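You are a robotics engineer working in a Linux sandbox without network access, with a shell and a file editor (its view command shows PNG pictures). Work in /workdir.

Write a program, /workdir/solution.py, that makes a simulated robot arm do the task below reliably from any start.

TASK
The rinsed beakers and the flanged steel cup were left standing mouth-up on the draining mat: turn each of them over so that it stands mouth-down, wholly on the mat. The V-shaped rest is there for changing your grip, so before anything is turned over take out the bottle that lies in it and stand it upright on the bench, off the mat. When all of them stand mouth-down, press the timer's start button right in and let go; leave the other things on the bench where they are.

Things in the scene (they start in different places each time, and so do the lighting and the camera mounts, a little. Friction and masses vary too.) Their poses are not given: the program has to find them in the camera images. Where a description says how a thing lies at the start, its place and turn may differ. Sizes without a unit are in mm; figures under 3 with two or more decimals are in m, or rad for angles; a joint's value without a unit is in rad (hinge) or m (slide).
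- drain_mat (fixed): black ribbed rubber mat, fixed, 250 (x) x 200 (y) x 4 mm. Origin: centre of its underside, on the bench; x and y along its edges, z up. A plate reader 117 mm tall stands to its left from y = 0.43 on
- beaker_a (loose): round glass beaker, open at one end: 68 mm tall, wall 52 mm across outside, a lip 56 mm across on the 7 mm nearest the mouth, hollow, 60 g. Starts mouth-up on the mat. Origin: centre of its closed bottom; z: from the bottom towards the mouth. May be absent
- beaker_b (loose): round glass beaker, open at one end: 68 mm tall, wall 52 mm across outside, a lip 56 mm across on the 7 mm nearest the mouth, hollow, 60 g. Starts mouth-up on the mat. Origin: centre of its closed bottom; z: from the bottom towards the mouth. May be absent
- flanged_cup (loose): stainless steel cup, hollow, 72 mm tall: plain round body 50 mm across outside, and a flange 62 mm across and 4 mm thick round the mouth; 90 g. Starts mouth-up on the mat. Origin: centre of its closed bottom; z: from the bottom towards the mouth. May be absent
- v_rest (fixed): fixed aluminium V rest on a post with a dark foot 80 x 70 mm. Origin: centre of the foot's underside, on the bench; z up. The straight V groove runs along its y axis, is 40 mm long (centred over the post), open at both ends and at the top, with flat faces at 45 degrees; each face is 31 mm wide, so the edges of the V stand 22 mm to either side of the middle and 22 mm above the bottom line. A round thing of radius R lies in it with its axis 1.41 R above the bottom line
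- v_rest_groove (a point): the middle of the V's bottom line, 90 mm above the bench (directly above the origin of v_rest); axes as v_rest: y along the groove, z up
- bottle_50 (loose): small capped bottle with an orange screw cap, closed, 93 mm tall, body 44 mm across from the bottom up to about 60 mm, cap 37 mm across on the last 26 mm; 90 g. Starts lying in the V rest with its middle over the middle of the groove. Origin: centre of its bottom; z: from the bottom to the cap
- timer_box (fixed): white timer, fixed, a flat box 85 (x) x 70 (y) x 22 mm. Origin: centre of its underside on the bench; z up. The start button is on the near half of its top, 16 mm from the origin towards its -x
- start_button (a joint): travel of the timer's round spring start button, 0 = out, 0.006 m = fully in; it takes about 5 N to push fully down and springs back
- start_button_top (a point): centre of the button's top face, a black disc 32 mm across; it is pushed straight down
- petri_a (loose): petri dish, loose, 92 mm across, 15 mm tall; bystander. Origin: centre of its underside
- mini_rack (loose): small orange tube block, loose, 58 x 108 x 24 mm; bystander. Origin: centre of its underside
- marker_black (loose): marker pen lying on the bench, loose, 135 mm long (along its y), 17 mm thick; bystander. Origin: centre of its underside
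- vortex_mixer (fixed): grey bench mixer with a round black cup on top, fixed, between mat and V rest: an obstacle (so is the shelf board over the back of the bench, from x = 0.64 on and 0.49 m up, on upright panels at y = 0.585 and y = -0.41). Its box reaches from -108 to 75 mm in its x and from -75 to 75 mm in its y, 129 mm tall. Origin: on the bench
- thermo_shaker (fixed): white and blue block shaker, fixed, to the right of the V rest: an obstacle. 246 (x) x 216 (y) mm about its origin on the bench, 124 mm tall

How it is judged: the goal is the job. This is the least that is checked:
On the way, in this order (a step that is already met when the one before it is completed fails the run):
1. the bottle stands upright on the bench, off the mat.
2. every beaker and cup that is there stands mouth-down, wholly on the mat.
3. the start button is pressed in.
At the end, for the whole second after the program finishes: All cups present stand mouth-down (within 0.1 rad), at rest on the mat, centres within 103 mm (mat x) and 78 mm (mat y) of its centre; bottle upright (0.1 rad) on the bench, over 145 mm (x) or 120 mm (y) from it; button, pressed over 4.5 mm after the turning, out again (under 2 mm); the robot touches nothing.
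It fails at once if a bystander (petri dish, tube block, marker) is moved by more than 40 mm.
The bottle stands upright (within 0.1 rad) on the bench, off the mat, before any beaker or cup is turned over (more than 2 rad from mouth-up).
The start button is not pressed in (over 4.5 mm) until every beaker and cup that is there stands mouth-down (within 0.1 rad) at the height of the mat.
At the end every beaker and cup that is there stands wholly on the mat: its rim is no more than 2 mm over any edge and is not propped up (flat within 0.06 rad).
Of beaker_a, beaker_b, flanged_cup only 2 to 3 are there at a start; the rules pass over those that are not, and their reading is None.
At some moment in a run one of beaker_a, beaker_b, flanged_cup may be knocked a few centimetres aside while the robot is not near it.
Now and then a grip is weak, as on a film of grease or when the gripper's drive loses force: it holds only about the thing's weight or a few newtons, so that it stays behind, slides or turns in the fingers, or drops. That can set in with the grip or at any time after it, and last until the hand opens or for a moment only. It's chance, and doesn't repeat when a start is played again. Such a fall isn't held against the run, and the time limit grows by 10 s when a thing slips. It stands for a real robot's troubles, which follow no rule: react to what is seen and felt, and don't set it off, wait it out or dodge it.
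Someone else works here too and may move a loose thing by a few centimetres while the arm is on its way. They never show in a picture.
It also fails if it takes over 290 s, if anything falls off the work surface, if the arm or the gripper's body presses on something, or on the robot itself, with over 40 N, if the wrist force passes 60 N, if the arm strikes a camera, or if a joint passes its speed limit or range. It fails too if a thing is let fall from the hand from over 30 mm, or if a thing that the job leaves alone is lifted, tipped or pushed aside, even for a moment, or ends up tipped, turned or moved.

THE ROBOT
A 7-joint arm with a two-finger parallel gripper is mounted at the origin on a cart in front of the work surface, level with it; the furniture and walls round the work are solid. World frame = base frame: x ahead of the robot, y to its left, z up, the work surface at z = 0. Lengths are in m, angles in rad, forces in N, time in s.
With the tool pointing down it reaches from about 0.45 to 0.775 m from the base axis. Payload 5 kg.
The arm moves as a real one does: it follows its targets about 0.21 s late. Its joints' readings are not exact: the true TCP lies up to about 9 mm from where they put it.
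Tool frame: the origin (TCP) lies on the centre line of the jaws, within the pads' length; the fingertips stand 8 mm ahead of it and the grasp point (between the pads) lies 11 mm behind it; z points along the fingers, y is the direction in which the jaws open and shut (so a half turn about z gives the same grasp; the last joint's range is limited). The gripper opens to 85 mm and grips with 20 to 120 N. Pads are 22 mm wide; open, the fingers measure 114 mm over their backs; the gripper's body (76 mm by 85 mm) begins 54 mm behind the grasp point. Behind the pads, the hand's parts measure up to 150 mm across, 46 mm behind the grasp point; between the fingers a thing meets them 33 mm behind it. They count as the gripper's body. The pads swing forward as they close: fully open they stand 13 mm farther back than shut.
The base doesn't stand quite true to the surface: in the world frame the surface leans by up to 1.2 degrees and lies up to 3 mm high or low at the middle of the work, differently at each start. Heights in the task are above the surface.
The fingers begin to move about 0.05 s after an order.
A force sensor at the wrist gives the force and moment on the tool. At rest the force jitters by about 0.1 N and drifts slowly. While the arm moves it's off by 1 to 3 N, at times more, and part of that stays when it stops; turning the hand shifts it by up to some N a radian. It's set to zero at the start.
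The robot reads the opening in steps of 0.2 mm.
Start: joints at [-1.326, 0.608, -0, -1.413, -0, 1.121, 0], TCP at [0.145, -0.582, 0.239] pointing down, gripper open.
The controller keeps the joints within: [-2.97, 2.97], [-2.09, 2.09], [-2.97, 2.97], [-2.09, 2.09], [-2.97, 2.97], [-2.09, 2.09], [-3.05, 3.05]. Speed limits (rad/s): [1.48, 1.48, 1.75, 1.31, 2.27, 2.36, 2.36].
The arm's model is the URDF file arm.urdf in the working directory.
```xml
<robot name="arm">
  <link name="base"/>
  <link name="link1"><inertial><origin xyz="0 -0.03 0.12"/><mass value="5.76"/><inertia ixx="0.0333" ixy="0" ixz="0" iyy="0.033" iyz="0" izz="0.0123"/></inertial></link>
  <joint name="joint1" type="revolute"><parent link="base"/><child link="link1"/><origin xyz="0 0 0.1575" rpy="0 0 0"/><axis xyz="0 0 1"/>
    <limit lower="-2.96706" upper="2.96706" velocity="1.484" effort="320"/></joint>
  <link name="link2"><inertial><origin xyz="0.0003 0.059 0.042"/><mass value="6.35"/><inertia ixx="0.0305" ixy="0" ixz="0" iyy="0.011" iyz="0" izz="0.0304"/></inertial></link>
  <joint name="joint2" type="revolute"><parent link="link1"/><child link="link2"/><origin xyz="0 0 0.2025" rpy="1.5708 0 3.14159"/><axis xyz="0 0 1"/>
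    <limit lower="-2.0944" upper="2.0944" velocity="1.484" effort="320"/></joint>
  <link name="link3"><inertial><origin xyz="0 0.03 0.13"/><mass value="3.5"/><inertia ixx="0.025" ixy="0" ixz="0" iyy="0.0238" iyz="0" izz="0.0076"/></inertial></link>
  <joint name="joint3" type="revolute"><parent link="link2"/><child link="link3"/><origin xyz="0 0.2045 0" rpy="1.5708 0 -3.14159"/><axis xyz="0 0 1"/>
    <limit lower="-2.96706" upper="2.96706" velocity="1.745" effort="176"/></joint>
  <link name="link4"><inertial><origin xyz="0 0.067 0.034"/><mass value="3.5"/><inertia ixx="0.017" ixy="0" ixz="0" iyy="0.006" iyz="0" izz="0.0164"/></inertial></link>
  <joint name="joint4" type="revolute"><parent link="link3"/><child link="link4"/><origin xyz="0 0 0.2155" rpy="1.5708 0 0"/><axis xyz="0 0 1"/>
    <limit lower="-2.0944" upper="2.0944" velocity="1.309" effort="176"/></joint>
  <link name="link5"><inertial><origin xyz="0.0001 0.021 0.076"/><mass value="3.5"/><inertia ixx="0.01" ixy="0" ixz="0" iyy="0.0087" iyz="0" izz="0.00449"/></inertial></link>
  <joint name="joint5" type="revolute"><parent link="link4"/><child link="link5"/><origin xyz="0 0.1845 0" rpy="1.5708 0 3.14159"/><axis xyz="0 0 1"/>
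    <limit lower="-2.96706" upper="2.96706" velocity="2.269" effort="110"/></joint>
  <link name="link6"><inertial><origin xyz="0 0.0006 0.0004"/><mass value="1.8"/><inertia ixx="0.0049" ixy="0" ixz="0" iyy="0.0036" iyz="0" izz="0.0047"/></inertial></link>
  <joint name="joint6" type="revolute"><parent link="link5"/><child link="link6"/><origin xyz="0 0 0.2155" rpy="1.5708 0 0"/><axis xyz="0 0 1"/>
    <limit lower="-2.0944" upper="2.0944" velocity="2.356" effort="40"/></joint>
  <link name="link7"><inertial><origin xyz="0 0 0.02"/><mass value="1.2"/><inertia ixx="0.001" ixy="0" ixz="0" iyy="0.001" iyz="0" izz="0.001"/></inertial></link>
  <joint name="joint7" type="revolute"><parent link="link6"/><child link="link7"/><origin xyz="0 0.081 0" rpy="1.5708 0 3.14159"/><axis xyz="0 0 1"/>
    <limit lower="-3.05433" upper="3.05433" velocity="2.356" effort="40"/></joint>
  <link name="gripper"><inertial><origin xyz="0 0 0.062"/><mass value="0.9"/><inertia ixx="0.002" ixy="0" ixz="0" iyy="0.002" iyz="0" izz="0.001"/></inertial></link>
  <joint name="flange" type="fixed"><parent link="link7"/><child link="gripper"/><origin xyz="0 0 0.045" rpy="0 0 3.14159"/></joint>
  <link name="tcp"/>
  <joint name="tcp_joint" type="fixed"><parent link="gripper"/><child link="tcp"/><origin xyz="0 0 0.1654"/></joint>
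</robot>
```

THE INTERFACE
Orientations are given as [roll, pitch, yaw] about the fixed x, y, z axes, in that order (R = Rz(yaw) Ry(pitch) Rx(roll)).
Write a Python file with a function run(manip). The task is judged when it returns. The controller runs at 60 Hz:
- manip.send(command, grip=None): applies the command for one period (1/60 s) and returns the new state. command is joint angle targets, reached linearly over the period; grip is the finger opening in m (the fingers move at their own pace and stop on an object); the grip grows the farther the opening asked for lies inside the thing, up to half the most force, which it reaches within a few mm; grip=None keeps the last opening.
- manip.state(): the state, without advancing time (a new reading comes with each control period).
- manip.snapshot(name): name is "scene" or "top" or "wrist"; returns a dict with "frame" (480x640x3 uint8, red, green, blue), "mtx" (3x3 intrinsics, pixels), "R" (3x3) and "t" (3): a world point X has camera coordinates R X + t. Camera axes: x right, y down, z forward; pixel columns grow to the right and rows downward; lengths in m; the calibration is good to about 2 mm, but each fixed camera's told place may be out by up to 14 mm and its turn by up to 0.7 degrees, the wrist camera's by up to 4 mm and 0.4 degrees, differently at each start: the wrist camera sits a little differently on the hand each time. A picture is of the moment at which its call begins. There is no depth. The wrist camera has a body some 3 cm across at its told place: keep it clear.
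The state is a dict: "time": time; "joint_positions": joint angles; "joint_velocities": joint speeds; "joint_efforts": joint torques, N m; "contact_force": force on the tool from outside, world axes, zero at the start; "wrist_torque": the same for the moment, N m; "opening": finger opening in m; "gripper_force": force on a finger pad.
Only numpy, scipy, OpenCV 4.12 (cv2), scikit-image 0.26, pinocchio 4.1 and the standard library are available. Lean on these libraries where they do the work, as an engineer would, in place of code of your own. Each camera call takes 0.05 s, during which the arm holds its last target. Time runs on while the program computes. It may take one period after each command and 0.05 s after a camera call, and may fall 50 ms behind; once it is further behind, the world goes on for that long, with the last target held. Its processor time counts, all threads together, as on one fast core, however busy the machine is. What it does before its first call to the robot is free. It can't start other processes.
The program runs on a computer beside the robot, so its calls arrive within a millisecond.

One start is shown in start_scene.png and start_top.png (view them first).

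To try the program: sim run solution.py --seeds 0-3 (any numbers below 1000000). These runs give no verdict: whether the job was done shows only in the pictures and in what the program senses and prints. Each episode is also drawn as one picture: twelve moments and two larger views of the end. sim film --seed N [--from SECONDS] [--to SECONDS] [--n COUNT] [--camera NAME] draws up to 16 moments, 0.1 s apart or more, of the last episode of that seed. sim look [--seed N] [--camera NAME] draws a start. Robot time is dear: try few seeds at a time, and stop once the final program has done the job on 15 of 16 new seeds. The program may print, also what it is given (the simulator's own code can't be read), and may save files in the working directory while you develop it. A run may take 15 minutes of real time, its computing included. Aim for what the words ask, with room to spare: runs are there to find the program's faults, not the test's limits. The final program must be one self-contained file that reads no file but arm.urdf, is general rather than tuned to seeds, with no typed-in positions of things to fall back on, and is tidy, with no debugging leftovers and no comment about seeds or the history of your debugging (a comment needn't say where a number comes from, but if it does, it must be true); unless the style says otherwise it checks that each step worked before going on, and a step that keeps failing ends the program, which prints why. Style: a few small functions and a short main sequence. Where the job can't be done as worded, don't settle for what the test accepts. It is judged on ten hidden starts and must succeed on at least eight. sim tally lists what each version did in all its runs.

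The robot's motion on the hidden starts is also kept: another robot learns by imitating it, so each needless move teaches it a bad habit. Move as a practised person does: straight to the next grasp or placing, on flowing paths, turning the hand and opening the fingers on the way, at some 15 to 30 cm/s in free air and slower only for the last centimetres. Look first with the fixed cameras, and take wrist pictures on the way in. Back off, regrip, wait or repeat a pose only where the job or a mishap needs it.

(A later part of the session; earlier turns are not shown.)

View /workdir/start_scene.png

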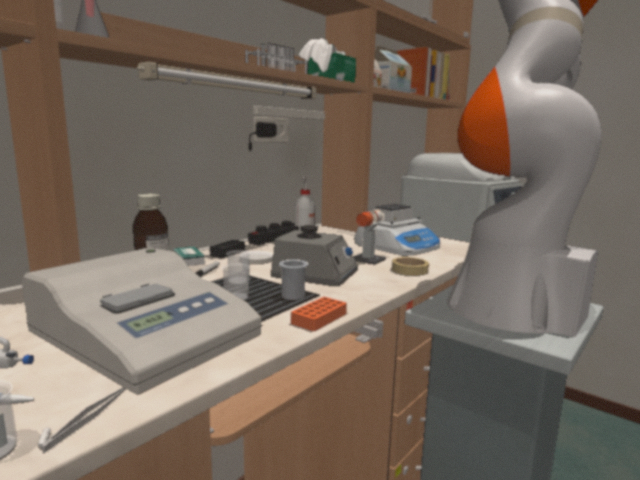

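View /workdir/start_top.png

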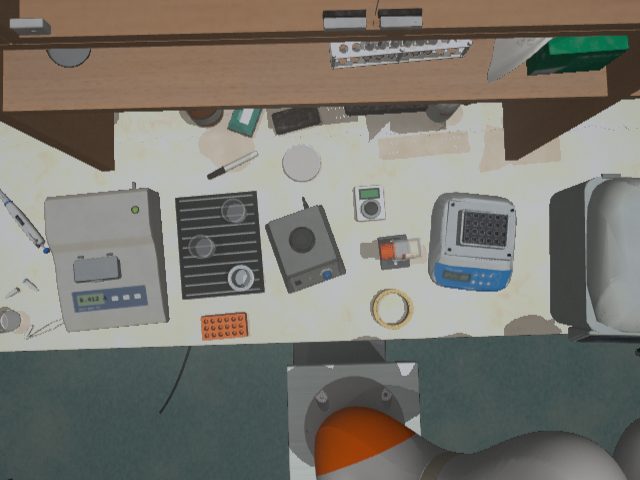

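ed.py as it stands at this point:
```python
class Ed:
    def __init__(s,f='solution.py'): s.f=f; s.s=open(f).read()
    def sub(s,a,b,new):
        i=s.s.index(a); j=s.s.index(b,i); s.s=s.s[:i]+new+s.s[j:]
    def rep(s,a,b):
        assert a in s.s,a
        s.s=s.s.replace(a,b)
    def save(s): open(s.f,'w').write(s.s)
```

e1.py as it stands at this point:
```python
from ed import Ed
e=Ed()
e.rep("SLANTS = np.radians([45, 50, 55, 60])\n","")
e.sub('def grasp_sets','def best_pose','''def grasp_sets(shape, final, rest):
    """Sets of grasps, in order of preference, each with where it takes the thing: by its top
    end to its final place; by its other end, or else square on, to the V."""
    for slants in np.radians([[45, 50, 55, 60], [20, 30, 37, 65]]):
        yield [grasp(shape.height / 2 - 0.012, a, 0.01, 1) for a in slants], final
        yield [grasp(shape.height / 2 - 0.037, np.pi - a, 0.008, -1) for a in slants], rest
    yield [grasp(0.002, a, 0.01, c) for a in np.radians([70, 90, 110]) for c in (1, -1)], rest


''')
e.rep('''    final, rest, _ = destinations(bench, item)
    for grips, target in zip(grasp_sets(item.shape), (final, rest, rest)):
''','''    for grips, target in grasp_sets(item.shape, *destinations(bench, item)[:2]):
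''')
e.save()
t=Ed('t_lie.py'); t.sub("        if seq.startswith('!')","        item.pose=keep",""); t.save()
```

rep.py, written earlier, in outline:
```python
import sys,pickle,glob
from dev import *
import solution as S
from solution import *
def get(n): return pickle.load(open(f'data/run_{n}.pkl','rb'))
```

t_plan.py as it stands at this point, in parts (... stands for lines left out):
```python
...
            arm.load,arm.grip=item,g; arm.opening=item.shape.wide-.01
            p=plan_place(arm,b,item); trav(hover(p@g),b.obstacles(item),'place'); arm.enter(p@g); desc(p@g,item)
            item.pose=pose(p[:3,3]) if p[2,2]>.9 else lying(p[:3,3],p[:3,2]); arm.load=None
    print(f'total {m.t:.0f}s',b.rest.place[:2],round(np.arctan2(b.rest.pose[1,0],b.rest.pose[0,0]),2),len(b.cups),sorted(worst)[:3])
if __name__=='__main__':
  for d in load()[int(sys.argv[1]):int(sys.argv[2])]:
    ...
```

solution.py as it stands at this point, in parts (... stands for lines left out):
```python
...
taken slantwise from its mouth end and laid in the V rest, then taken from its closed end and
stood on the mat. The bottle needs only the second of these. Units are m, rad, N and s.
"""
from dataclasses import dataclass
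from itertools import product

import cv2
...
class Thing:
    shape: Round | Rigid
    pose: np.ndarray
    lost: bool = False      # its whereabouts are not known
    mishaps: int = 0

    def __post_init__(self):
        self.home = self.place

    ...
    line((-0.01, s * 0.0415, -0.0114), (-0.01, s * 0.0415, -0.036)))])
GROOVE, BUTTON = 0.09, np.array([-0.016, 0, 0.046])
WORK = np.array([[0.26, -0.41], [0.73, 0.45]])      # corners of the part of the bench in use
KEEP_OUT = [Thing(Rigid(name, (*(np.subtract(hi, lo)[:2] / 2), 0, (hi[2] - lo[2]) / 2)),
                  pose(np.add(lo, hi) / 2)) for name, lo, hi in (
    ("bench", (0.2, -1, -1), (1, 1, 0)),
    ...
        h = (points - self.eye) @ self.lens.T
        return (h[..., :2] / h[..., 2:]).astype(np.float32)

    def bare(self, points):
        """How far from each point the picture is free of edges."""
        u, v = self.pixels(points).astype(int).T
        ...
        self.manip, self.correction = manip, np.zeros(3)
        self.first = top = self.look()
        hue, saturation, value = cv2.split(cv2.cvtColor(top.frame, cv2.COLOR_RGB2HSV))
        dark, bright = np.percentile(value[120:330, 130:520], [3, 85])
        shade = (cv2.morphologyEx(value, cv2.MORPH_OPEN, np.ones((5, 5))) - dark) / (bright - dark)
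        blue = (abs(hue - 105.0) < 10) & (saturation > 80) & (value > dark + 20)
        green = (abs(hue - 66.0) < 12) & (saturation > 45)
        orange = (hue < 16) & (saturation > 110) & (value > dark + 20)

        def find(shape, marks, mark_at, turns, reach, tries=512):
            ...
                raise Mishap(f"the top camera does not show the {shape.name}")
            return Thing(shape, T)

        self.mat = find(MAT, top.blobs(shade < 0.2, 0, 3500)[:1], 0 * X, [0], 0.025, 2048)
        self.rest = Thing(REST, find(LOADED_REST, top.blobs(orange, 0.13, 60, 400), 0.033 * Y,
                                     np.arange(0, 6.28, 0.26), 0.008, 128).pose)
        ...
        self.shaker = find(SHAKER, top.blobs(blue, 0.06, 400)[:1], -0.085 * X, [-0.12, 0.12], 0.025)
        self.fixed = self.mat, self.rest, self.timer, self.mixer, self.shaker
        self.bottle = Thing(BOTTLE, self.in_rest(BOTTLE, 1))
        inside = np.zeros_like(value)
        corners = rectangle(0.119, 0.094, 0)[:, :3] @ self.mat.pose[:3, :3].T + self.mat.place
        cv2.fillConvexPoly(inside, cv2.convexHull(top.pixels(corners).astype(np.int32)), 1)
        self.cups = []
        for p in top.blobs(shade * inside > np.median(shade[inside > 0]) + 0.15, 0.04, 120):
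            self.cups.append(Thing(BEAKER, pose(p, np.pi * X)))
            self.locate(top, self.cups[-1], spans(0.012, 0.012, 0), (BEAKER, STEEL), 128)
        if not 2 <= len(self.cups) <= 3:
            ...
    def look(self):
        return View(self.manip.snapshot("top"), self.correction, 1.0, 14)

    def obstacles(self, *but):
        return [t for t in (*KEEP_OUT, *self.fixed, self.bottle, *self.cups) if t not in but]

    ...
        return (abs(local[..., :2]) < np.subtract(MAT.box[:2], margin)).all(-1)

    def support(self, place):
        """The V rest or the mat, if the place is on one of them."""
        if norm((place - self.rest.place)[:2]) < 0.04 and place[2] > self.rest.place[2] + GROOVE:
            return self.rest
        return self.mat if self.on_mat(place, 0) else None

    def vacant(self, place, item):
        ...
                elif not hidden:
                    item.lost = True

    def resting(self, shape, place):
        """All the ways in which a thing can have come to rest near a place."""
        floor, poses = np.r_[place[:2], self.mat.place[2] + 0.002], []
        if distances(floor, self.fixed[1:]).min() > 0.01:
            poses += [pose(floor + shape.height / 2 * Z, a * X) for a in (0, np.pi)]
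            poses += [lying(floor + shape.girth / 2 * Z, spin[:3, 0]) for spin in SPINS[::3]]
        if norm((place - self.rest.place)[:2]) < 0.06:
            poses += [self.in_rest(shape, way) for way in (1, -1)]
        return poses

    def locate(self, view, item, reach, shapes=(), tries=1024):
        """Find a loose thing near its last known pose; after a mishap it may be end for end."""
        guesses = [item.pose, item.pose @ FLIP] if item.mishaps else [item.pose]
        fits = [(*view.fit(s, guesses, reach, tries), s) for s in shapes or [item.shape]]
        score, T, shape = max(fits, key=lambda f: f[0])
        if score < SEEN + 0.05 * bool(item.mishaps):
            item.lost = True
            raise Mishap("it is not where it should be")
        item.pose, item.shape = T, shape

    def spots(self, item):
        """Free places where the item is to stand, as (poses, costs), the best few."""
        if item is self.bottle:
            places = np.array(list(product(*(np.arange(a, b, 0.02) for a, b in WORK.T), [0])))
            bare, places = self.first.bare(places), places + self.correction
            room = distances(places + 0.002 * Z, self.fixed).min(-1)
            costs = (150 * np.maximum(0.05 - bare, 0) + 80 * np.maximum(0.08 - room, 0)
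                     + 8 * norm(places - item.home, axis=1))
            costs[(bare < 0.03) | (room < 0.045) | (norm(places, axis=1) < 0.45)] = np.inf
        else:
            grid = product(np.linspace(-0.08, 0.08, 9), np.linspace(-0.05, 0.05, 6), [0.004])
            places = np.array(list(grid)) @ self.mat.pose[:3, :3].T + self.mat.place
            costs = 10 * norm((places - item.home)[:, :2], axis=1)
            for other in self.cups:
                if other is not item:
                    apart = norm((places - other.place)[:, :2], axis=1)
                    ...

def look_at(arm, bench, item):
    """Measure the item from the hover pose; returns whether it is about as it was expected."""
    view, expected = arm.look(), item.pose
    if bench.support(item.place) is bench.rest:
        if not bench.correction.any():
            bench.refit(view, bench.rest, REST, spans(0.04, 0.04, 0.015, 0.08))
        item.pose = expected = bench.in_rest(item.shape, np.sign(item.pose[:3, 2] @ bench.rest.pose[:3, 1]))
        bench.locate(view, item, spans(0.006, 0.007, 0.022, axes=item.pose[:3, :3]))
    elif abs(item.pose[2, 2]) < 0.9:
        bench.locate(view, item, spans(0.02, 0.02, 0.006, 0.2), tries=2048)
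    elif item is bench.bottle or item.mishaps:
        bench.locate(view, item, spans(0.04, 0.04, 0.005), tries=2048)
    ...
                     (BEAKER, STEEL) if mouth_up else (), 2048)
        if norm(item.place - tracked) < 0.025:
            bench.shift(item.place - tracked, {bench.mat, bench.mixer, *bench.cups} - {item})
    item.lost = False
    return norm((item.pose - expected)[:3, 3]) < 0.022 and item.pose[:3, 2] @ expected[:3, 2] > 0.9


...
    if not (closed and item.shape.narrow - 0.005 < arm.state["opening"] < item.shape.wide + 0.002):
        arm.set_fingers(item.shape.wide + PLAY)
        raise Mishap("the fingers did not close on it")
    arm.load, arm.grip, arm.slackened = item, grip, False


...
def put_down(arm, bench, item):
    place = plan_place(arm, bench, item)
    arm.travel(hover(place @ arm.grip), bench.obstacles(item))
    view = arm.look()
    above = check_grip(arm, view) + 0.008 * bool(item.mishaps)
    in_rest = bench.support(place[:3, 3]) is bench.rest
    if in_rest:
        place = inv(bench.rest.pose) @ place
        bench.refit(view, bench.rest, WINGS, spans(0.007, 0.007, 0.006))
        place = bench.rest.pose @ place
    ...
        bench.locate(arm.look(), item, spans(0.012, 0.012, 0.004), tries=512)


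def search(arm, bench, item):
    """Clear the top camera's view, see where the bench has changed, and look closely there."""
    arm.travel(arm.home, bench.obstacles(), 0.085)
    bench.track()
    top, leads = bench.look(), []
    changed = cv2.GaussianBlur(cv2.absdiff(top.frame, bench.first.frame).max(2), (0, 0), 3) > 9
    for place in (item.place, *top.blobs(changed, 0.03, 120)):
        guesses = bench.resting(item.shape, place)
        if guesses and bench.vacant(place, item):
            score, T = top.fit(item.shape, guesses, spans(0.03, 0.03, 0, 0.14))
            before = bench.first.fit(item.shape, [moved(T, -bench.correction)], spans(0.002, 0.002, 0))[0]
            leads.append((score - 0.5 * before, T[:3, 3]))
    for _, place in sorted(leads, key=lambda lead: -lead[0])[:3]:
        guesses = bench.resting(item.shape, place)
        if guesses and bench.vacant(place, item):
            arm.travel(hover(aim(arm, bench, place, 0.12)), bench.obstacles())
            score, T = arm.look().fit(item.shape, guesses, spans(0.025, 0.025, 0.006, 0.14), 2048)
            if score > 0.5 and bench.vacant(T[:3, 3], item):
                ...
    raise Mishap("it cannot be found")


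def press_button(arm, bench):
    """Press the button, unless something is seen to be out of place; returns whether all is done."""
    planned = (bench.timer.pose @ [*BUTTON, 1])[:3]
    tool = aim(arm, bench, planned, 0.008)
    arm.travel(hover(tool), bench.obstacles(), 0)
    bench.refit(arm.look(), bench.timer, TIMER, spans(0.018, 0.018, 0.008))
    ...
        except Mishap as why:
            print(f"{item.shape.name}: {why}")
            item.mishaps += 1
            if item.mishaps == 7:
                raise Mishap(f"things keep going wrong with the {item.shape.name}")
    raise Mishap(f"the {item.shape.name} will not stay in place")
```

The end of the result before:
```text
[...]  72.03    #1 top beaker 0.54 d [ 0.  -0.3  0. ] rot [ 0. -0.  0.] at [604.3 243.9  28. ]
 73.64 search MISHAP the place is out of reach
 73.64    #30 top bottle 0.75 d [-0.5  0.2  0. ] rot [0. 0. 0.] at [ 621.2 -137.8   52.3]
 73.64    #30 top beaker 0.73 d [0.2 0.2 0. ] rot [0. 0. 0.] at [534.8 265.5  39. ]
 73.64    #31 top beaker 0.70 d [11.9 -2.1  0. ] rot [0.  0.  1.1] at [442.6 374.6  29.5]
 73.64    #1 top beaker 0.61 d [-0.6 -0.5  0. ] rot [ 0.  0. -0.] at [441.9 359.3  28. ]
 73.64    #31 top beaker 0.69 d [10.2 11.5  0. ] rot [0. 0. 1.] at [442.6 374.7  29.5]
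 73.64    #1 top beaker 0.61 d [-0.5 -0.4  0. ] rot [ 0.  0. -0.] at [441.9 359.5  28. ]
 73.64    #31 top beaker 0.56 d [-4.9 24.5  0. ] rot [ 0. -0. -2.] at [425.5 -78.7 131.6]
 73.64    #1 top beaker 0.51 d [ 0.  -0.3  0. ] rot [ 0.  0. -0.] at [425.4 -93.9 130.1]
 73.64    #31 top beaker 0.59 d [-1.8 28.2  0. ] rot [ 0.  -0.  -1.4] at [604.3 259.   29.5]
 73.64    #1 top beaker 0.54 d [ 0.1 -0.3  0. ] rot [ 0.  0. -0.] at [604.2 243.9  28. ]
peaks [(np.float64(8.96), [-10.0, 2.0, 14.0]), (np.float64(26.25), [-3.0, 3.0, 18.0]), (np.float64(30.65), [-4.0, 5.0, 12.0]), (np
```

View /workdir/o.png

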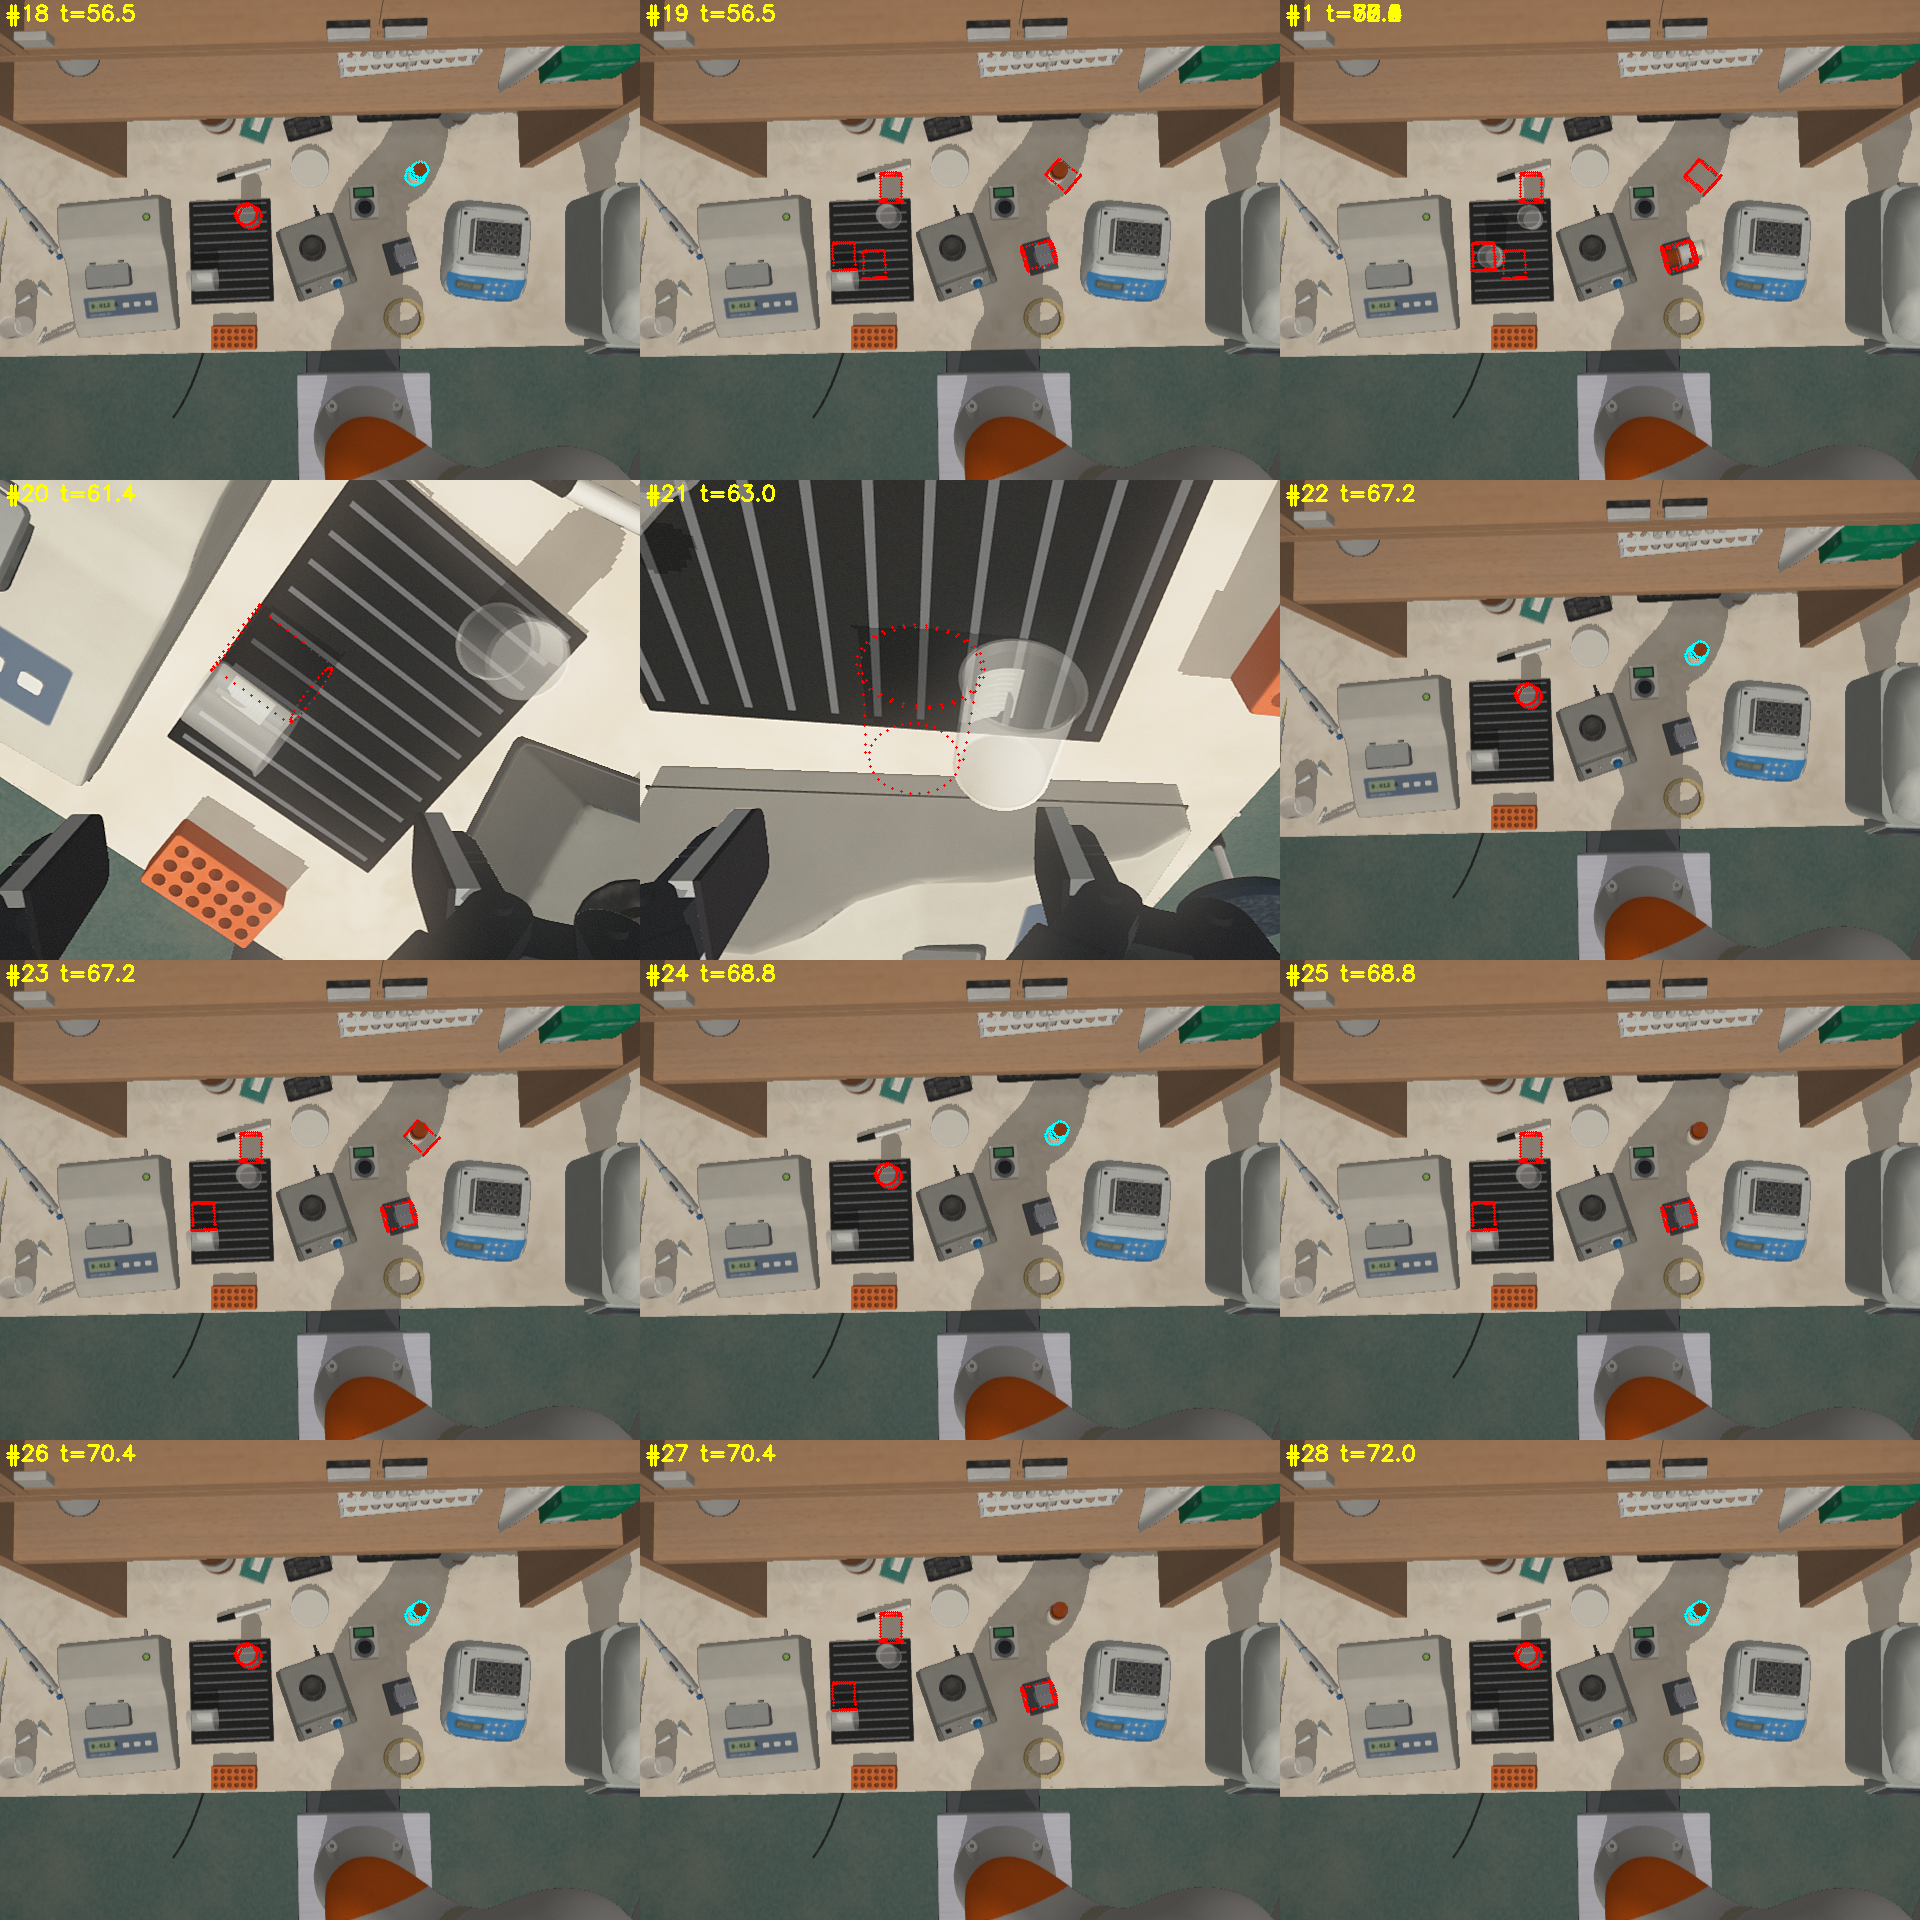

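```bash
cd /workdir && cat > e1.py <<'EOF'
from ed import Ed
e=Ed()
e.rep('''    lost: bool = False      # its whereabouts are not known
    mishaps: int = 0
''','''    lost: bool = False      # its whereabouts are not known
    leads: Iterator = iter(())      # poses yet to be tried when it is lost
    mishaps: int = 0
''')
e.rep("from dataclasses import dataclass\n","from collections.abc import Iterator\nfrom dataclasses import dataclass\n")
e.rep('''    def bare(self, points):''','''    def shade(self):
        """Brightness without thin lines: 0 as the mat, 1 as the bench."""
        value = self.frame.max(2)
        dark, bright = np.percentile(value[120:330, 130:520], [3, 85])
        return (cv2.morphologyEx(value, cv2.MORPH_OPEN, np.ones((5, 5))) - dark) / (bright - dark)

    def bare(self, points):''')
e.rep('''        dark, bright = np.percentile(value[120:330, 130:520], [3, 85])
        shade = (cv2.morphologyEx(value, cv2.MORPH_OPEN, np.ones((5, 5))) - dark) / (bright - dark)
        blue = (abs(hue - 105.0) < 10) & (saturation > 80) & (value > dark + 20)
''','''        lit = value > np.percentile(value[120:330, 130:520], 3) + 20
        blue = (abs(hue - 105.0) < 10) & (saturation > 80) & lit
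''')
e.rep("(saturation > 110) & (value > dark + 20)","(saturation > 110) & lit")
e.rep("top.blobs(shade < 0.2,","top.blobs(top.shade() < 0.2,")
e.sub("        inside = np.zeros_like(value)","            self.cups.append","""        self.cups = []
        for p in top.blobs(self.mat_masks(top)[1], 0.04, 120):
""")
e.rep('''    def obstacles(self, *but):''','''    def mat_masks(self, top):
        """The mat's pixels, and those of them that show something on it."""
        corners = rectangle(0.119, 0.094, 0)[:, :3] @ self.mat.pose[:3, :3].T + self.mat.place
        hull, shade = cv2.convexHull(top.pixels(corners).astype(np.int32)), top.shade()
        inside = cv2.fillConvexPoly(np.zeros(shade.shape, np.uint8), hull, 1) > 0
        return inside, inside & (shade > np.median(shade[inside]) + 0.15)

    def obstacles(self, *but):''')
e.sub('    def resting(self','    def spots(self','''    def resting(self, shape, place):
        """All the ways in which a thing can have come to rest near a place."""
        floor, poses = np.r_[place[:2], self.mat.place[2] + 0.002], []
        if distances(floor, self.fixed[1:]).min() > 0.01:
            poses += [pose(floor + shape.height / 2 * Z) @ end for end in (np.eye(4), FLIP)]
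            poses += [lying(floor + shape.girth / 2 * Z, spin[:3, 0]) for spin in SPINS[::3]]
        if norm((place - self.rest.place)[:2]) < 0.04:
            poses += [self.in_rest(shape, way) for way in (1, -1)]
        return poses

    def leads(self, item):
        """Yield, the likeliest first, poses for a lost thing where the top picture has changed."""
        top = self.look()
        changed = cv2.GaussianBlur(cv2.absdiff(top.frame, self.first.frame).max(2), (0, 0), 2) > 10
        mask = cv2.erode(np.where(*self.mat_masks(top), changed).astype(np.uint8), np.ones((5, 5)))
        grid = GRID + self.correction + 0.03 * Z
        u, v = top.pixels(grid).astype(int).T
        places = [p for p in grid[mask[v, u] > 0] if self.vacant(p, item)]
        while guesses := [T for p in places for T in self.resting(item.shape, p)]:
            T = settled(top.fit(item.shape, guesses, spans(0.011, 0.011, 0, 0.14), 64)[1])
            places = [p for p in places if norm((p - T[:3, 3])[:2]) > 0.04]
            yield T @ FLIP if T[2, 2] > 0.9 else T   # from above, a standing thing's ends look alike

    def locate(self, view, item, reach, shapes=(), tries=1024, anyhow=False):
        """Find a loose thing near its last known pose, or there in any pose that it can rest in."""
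        guesses = [item.pose, *self.resting(item.shape, item.place)] if anyhow else [item.pose]
        fits = [(*view.fit(s, guesses, reach, tries), s) for s in shapes or [item.shape]]
        score, T, shape = max(fits, key=lambda f: f[0])
        item.lost = score < SEEN + 0.06 * anyhow or not self.vacant(T[:3, 3], item)
        if item.lost:
            raise Mishap("it is not where it should be")
        item.pose, item.shape = T, shape

''')
e.rep('''            places = np.array(list(product(*(np.arange(a, b, 0.02) for a, b in WORK.T), [0])))
            bare, places = self.first.bare(places), places + self.correction
''','''            bare, places = self.first.bare(GRID), GRID + self.correction
''')
e.rep('''KEEP_OUT = [''','''GRID = np.array(list(product(*(np.arange(a, b, 0.02) for a, b in WORK.T), [0])))
KEEP_OUT = [''')
e.rep('''    view, expected = arm.look(), item.pose
''','''    view, expected = arm.look(), item.pose
    if item.mishaps:
        bench.locate(view, item, spans(0.03, 0.03, 0.005, 0.14), anyhow=True)
''')
e.rep("        item.pose = expected = bench.in_rest(item.shape,","        item.pose = bench.in_rest(item.shape,")
e.rep('''    if bench.support(item.place) is bench.rest:
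        if not bench.correction.any():
            bench.refit(view, bench.rest, REST, spans(0.04, 0.04, 0.015, 0.08))
        item.pose =''','''    if bench.support(item.place) is bench.rest:
        item.pose =''')
e.rep('''    view, expected = arm.look(), item.pose
''','''    view = arm.look()
    if not bench.correction.any():
        bench.refit(view, bench.rest, REST, spans(0.04, 0.04, 0.015, 0.08))
    expected = item.pose
''')
e.rep("bench.locate(view, item, spans(0.02, 0.02, 0.006, 0.2), tries=2048)","bench.locate(view, item, spans(0.008, 0.008, 0.005, 0.1))")
e.rep("    item.lost = False\n    return norm((item.pose - expected)[:3, 3]) < 0.022 and item.pose[:3, 2] @ expected[:3, 2] > 0.9",
      "    return norm((item.pose - expected)[:3, 3]) < 0.025 and item.pose[:3, 2] @ expected[:3, 2] > 0.95")
e.sub('def search','def press_button','''def search(arm, bench, item):
    """Follow the next lead to a lost thing; for new leads, clear the top camera's view."""
    lead = next(item.leads, None)
    if lead is None:
        arm.travel(arm.home, bench.obstacles(), 0.085)
        arm.arrive(0.002)
        bench.track()
        item.leads = islice(bench.leads(item), 3)
        lead = next(item.leads, None)
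    if lead is None:
        raise Mishap("it is nowhere to be seen")
    item.pose, item.lost = lead, False
    item.mishaps = max(item.mishaps, 1)


''')
e.rep("from itertools import product","from itertools import islice, product")
e.rep("arm.load, arm.grip, arm.slackened = item, grip, False","arm.load, arm.grip, arm.slackened, item.leads = item, grip, False, iter(())")
e.sub('def aim(','# ----','''def aim(arm, bench, place):
    """A tool pose with the fingertips on a place, as steep as there is room for."""
    mark = Thing(Round("mark", 0, 0, 0, 0, [], []), pose(place))
    grips = [pose(turn=a * Y) @ grasp(0.008, 0, 0.005, 1) for a in (0, 0.2, 0.4)]
    cost, _, tool = min((best_pose(arm, bench, mark, mark.pose[None], [2 * i], grip)
                         for i, grip in enumerate(grips)), key=lambda o: o[0])
    if cost == np.inf:
        raise Mishap("there is no room to get at it")
    return tool


''')
e.rep("aim(arm, bench, planned, 0.008)","aim(arm, bench, planned)")
e.rep('''        return self.mat if self.on_mat(place, 0) else None''','''        if norm((place - self.timer.place)[:2]) < 0.03:
            return self.timer
        return self.mat if self.on_mat(place, 0) else None''')
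e.rep('"""The V rest or the mat, if the place is on one of them."""','"""The V rest, the timer or the mat, if the place is on one of them."""')
e.rep("if item.mishaps == 7:","if item.mishaps == 8:")
e.save()
t=Ed('t_plan.py'); t.rep("    print(f'total","""    arm.opening=0; P=(b.timer.pose@[*BUTTON,1])[:3]; T=aim(arm,b,P); trav(hover(T),b.obstacles(),'button'); print('tilt %.1f room %.0f'%(np.arccos(-T[2,2]),clearances(joints(T[None]),0,b.obstacles(b.timer)).min()*1e3),end=' ')
    print(f'total"""); t.save()
EOF
python e1.py; OMP_NUM_THREADS=1 python t_plan.py 0 20 | cut -c1-130
cat > t_lead.py <<'EOF'
from t_plan import *
from rep import get
ims=[]
for n,shot,name in(('2897',19,'beaker'),('2897',4,'bottle'),('1609',15,'beaker'),('4012',None,None)):
    if not shot: continue
    r=get(n); d=dict(top=r['shots'][1][2],state=r['shots'][0][1]); m=Fake(d); b=Bench(m); d['top']=r['shots'][shot][2]
    known=[f for f in r['fits'] if f['shot']==shot-1]; corr=known[0]['eye']-b.first.eye; b.shift(corr,b.fixed)
    sh={'beaker':BEAKER,'bottle':BOTTLE,'steel cup':STEEL}; item=Thing(sh[name],np.eye(4),True)
    b.cups=[Thing(sh[f['shape']],f['T']) for f in known]; b.bottle=item
    v=b.look(); im=cv2.resize(v.frame[130:330,170:490,::-1],None,fx=3,fy=3,interpolation=cv2.INTER_CUBIC); t=time.process_time()
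    for T,c in zip(b.leads(item),((0,255,0),(0,255,255),(0,0,255))):
        print(n,T[:3,3],T[:3,2],round(time.process_time()-t,2),v.fit(item.shape,[T],spans(.002,.002,0))[0]); draw(v,item.shape,T,im,c,3,(170,130))
    ims.append(im)
sheet(ims,2,'o.png')
EOF
OMP_NUM_THREADS=1 python t_lead.py
```

View /workdir/o.png

```text
tilt 0.2 room 30 total 41s [ 0.47  -0.109] 0.28 2 [(11, 'goal', ''), (13, 'goal', ''), (19, 'goal', '')]
tilt 0.0 room 43 total 36s [ 0.444 -0.05 ] -0.06 2 [(16, 'shelf', 'button'), (20, 'goal', ''), (23, 'goal', '')]
tilt 0.2 room 14 total 39s [ 0.546 -0.104] 0.24 2 [(15, 'right panel', 'place'), (16, 'goal', ''), (18, 'shelf', 'place')]
tilt 0.2 room 36 total 49s [ 0.438 -0.06 ] -0.01 3 [(7, 'goal', ''), (10, 'goal', ''), (13, 'goal', '')]
tilt 0.2 room 21 total 52s [ 0.469 -0.092] -0.04 3 [(7, 'goal', ''), (14, 'goal', ''), (16, 'goal', '')]
tilt 0.2 room 22 total 54s [ 0.532 -0.108] 0.28 3 [(6, 'goal', ''), (7, 'goal', ''), (9, 'goal', '')]
tilt 0.2 room 22 total 54s [ 0.485 -0.12 ] -0.41 3 [(13, 'shelf', 'pick'), (13, 'shelf', 'pick'), (14, 'goal', '')]
tilt 0.2 room 19 total 52s [ 0.507 -0.104] -0.51 3 [(10, 'goal', ''), (10, 'shelf', 'pick'), (14, 'shelf', 'pick')]
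tilt 0.0 room 31 total 39s [ 0.479 -0.119] -0.36 2 [(18, 'shelf', 'button'), (21, 'goal', ''), (21, 'goal', '')]
tilt 0.4 room 20 total 54s [ 0.484 -0.056] 0.48 3 [(8, 'goal', ''), (13, 'goal', ''), (14, 'goal', '')]
tilt 0.0 room 37 total 48s [ 0.419 -0.061] 0.18 3 [(8, 'goal', ''), (14, 'goal', ''), (14, 'goal', '')]
tilt 0.0 room 35 total 39s [ 0.538 -0.121] -0.15 2 [(8, 'goal', ''), (15, 'goal', ''), (16, 'goal', '')]
tilt 0.2 room 25 total 39s [ 0.424 -0.071] 0.38 2 [(19, 'goal', ''), (20, 'goal', ''), (20, 'goal', '')]
tilt 0.2 room 21 total 52s [ 0.488 -0.057] -0.03 3 [(10, 'goal', ''), (16, 'goal', ''), (17, 'goal', '')]
tilt 0.0 room 31 total 54s [ 0.536 -0.106] -0.03 3 [(10, 'goal', ''), (11, 'goal', ''), (20, 'goal', '')]
tilt 0.0 room 25 total 51s [ 0.46  -0.077] 0.42 3 [(7, 'goal', ''), (7, 'goal', ''), (12, 'goal', '')]
tilt 0.0 room 23 total 50s [ 0.425 -0.056] 0.2 3 [(8, 'goal', ''), (13, 'goal', ''), (15, 'goal', '')]
tilt 0.2 room 21 total 35s [ 0.46  -0.043] 0.12 2 [(22, 'goal', ''), (22, 'mixer', 'place'), (23, 'goal', '')]
MISHAP there is no room to get at it
tilt 0.2 room 20 total 52s [ 0.511 -0.091] 0.22 3 [(9, 'goal', ''), (10, 'goal', ''), (14, 'goal', '')]
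2897 [0.4 0.4 0. ] [ 1. -0.  0.] 0.41 0.7197012
2897 [ 0.4 -0.1  0.1] [ 0.2 -1.   0. ] 0.59 0.54445434
2897 [ 0.4 -0.1  0. ] [-1. -0.  0.] 0.75 0.38959906
2897 [ 0.7 -0.2  0. ] [-1.   0.2  0. ] 0.46 0.5943465
2897 [ 0.4 -0.1  0.1] [ 0.2 -1.   0. ] 0.71 0.43535832
2897 [ 0.6 -0.2  0.1] [ 0. -0. -1.] 0.94 0.35781834
1609 [0.5 0.3 0. ] [-0.7  0.7  0. ] 0.62 0.6116823
1609 [ 0.6 -0.1  0.1] [-0.3  1.   0. ] 1.06 0.46023035
1609 [ 0.4 -0.1  0. ] [ 1.  -0.3  0. ] 1.46 0.45108584
```

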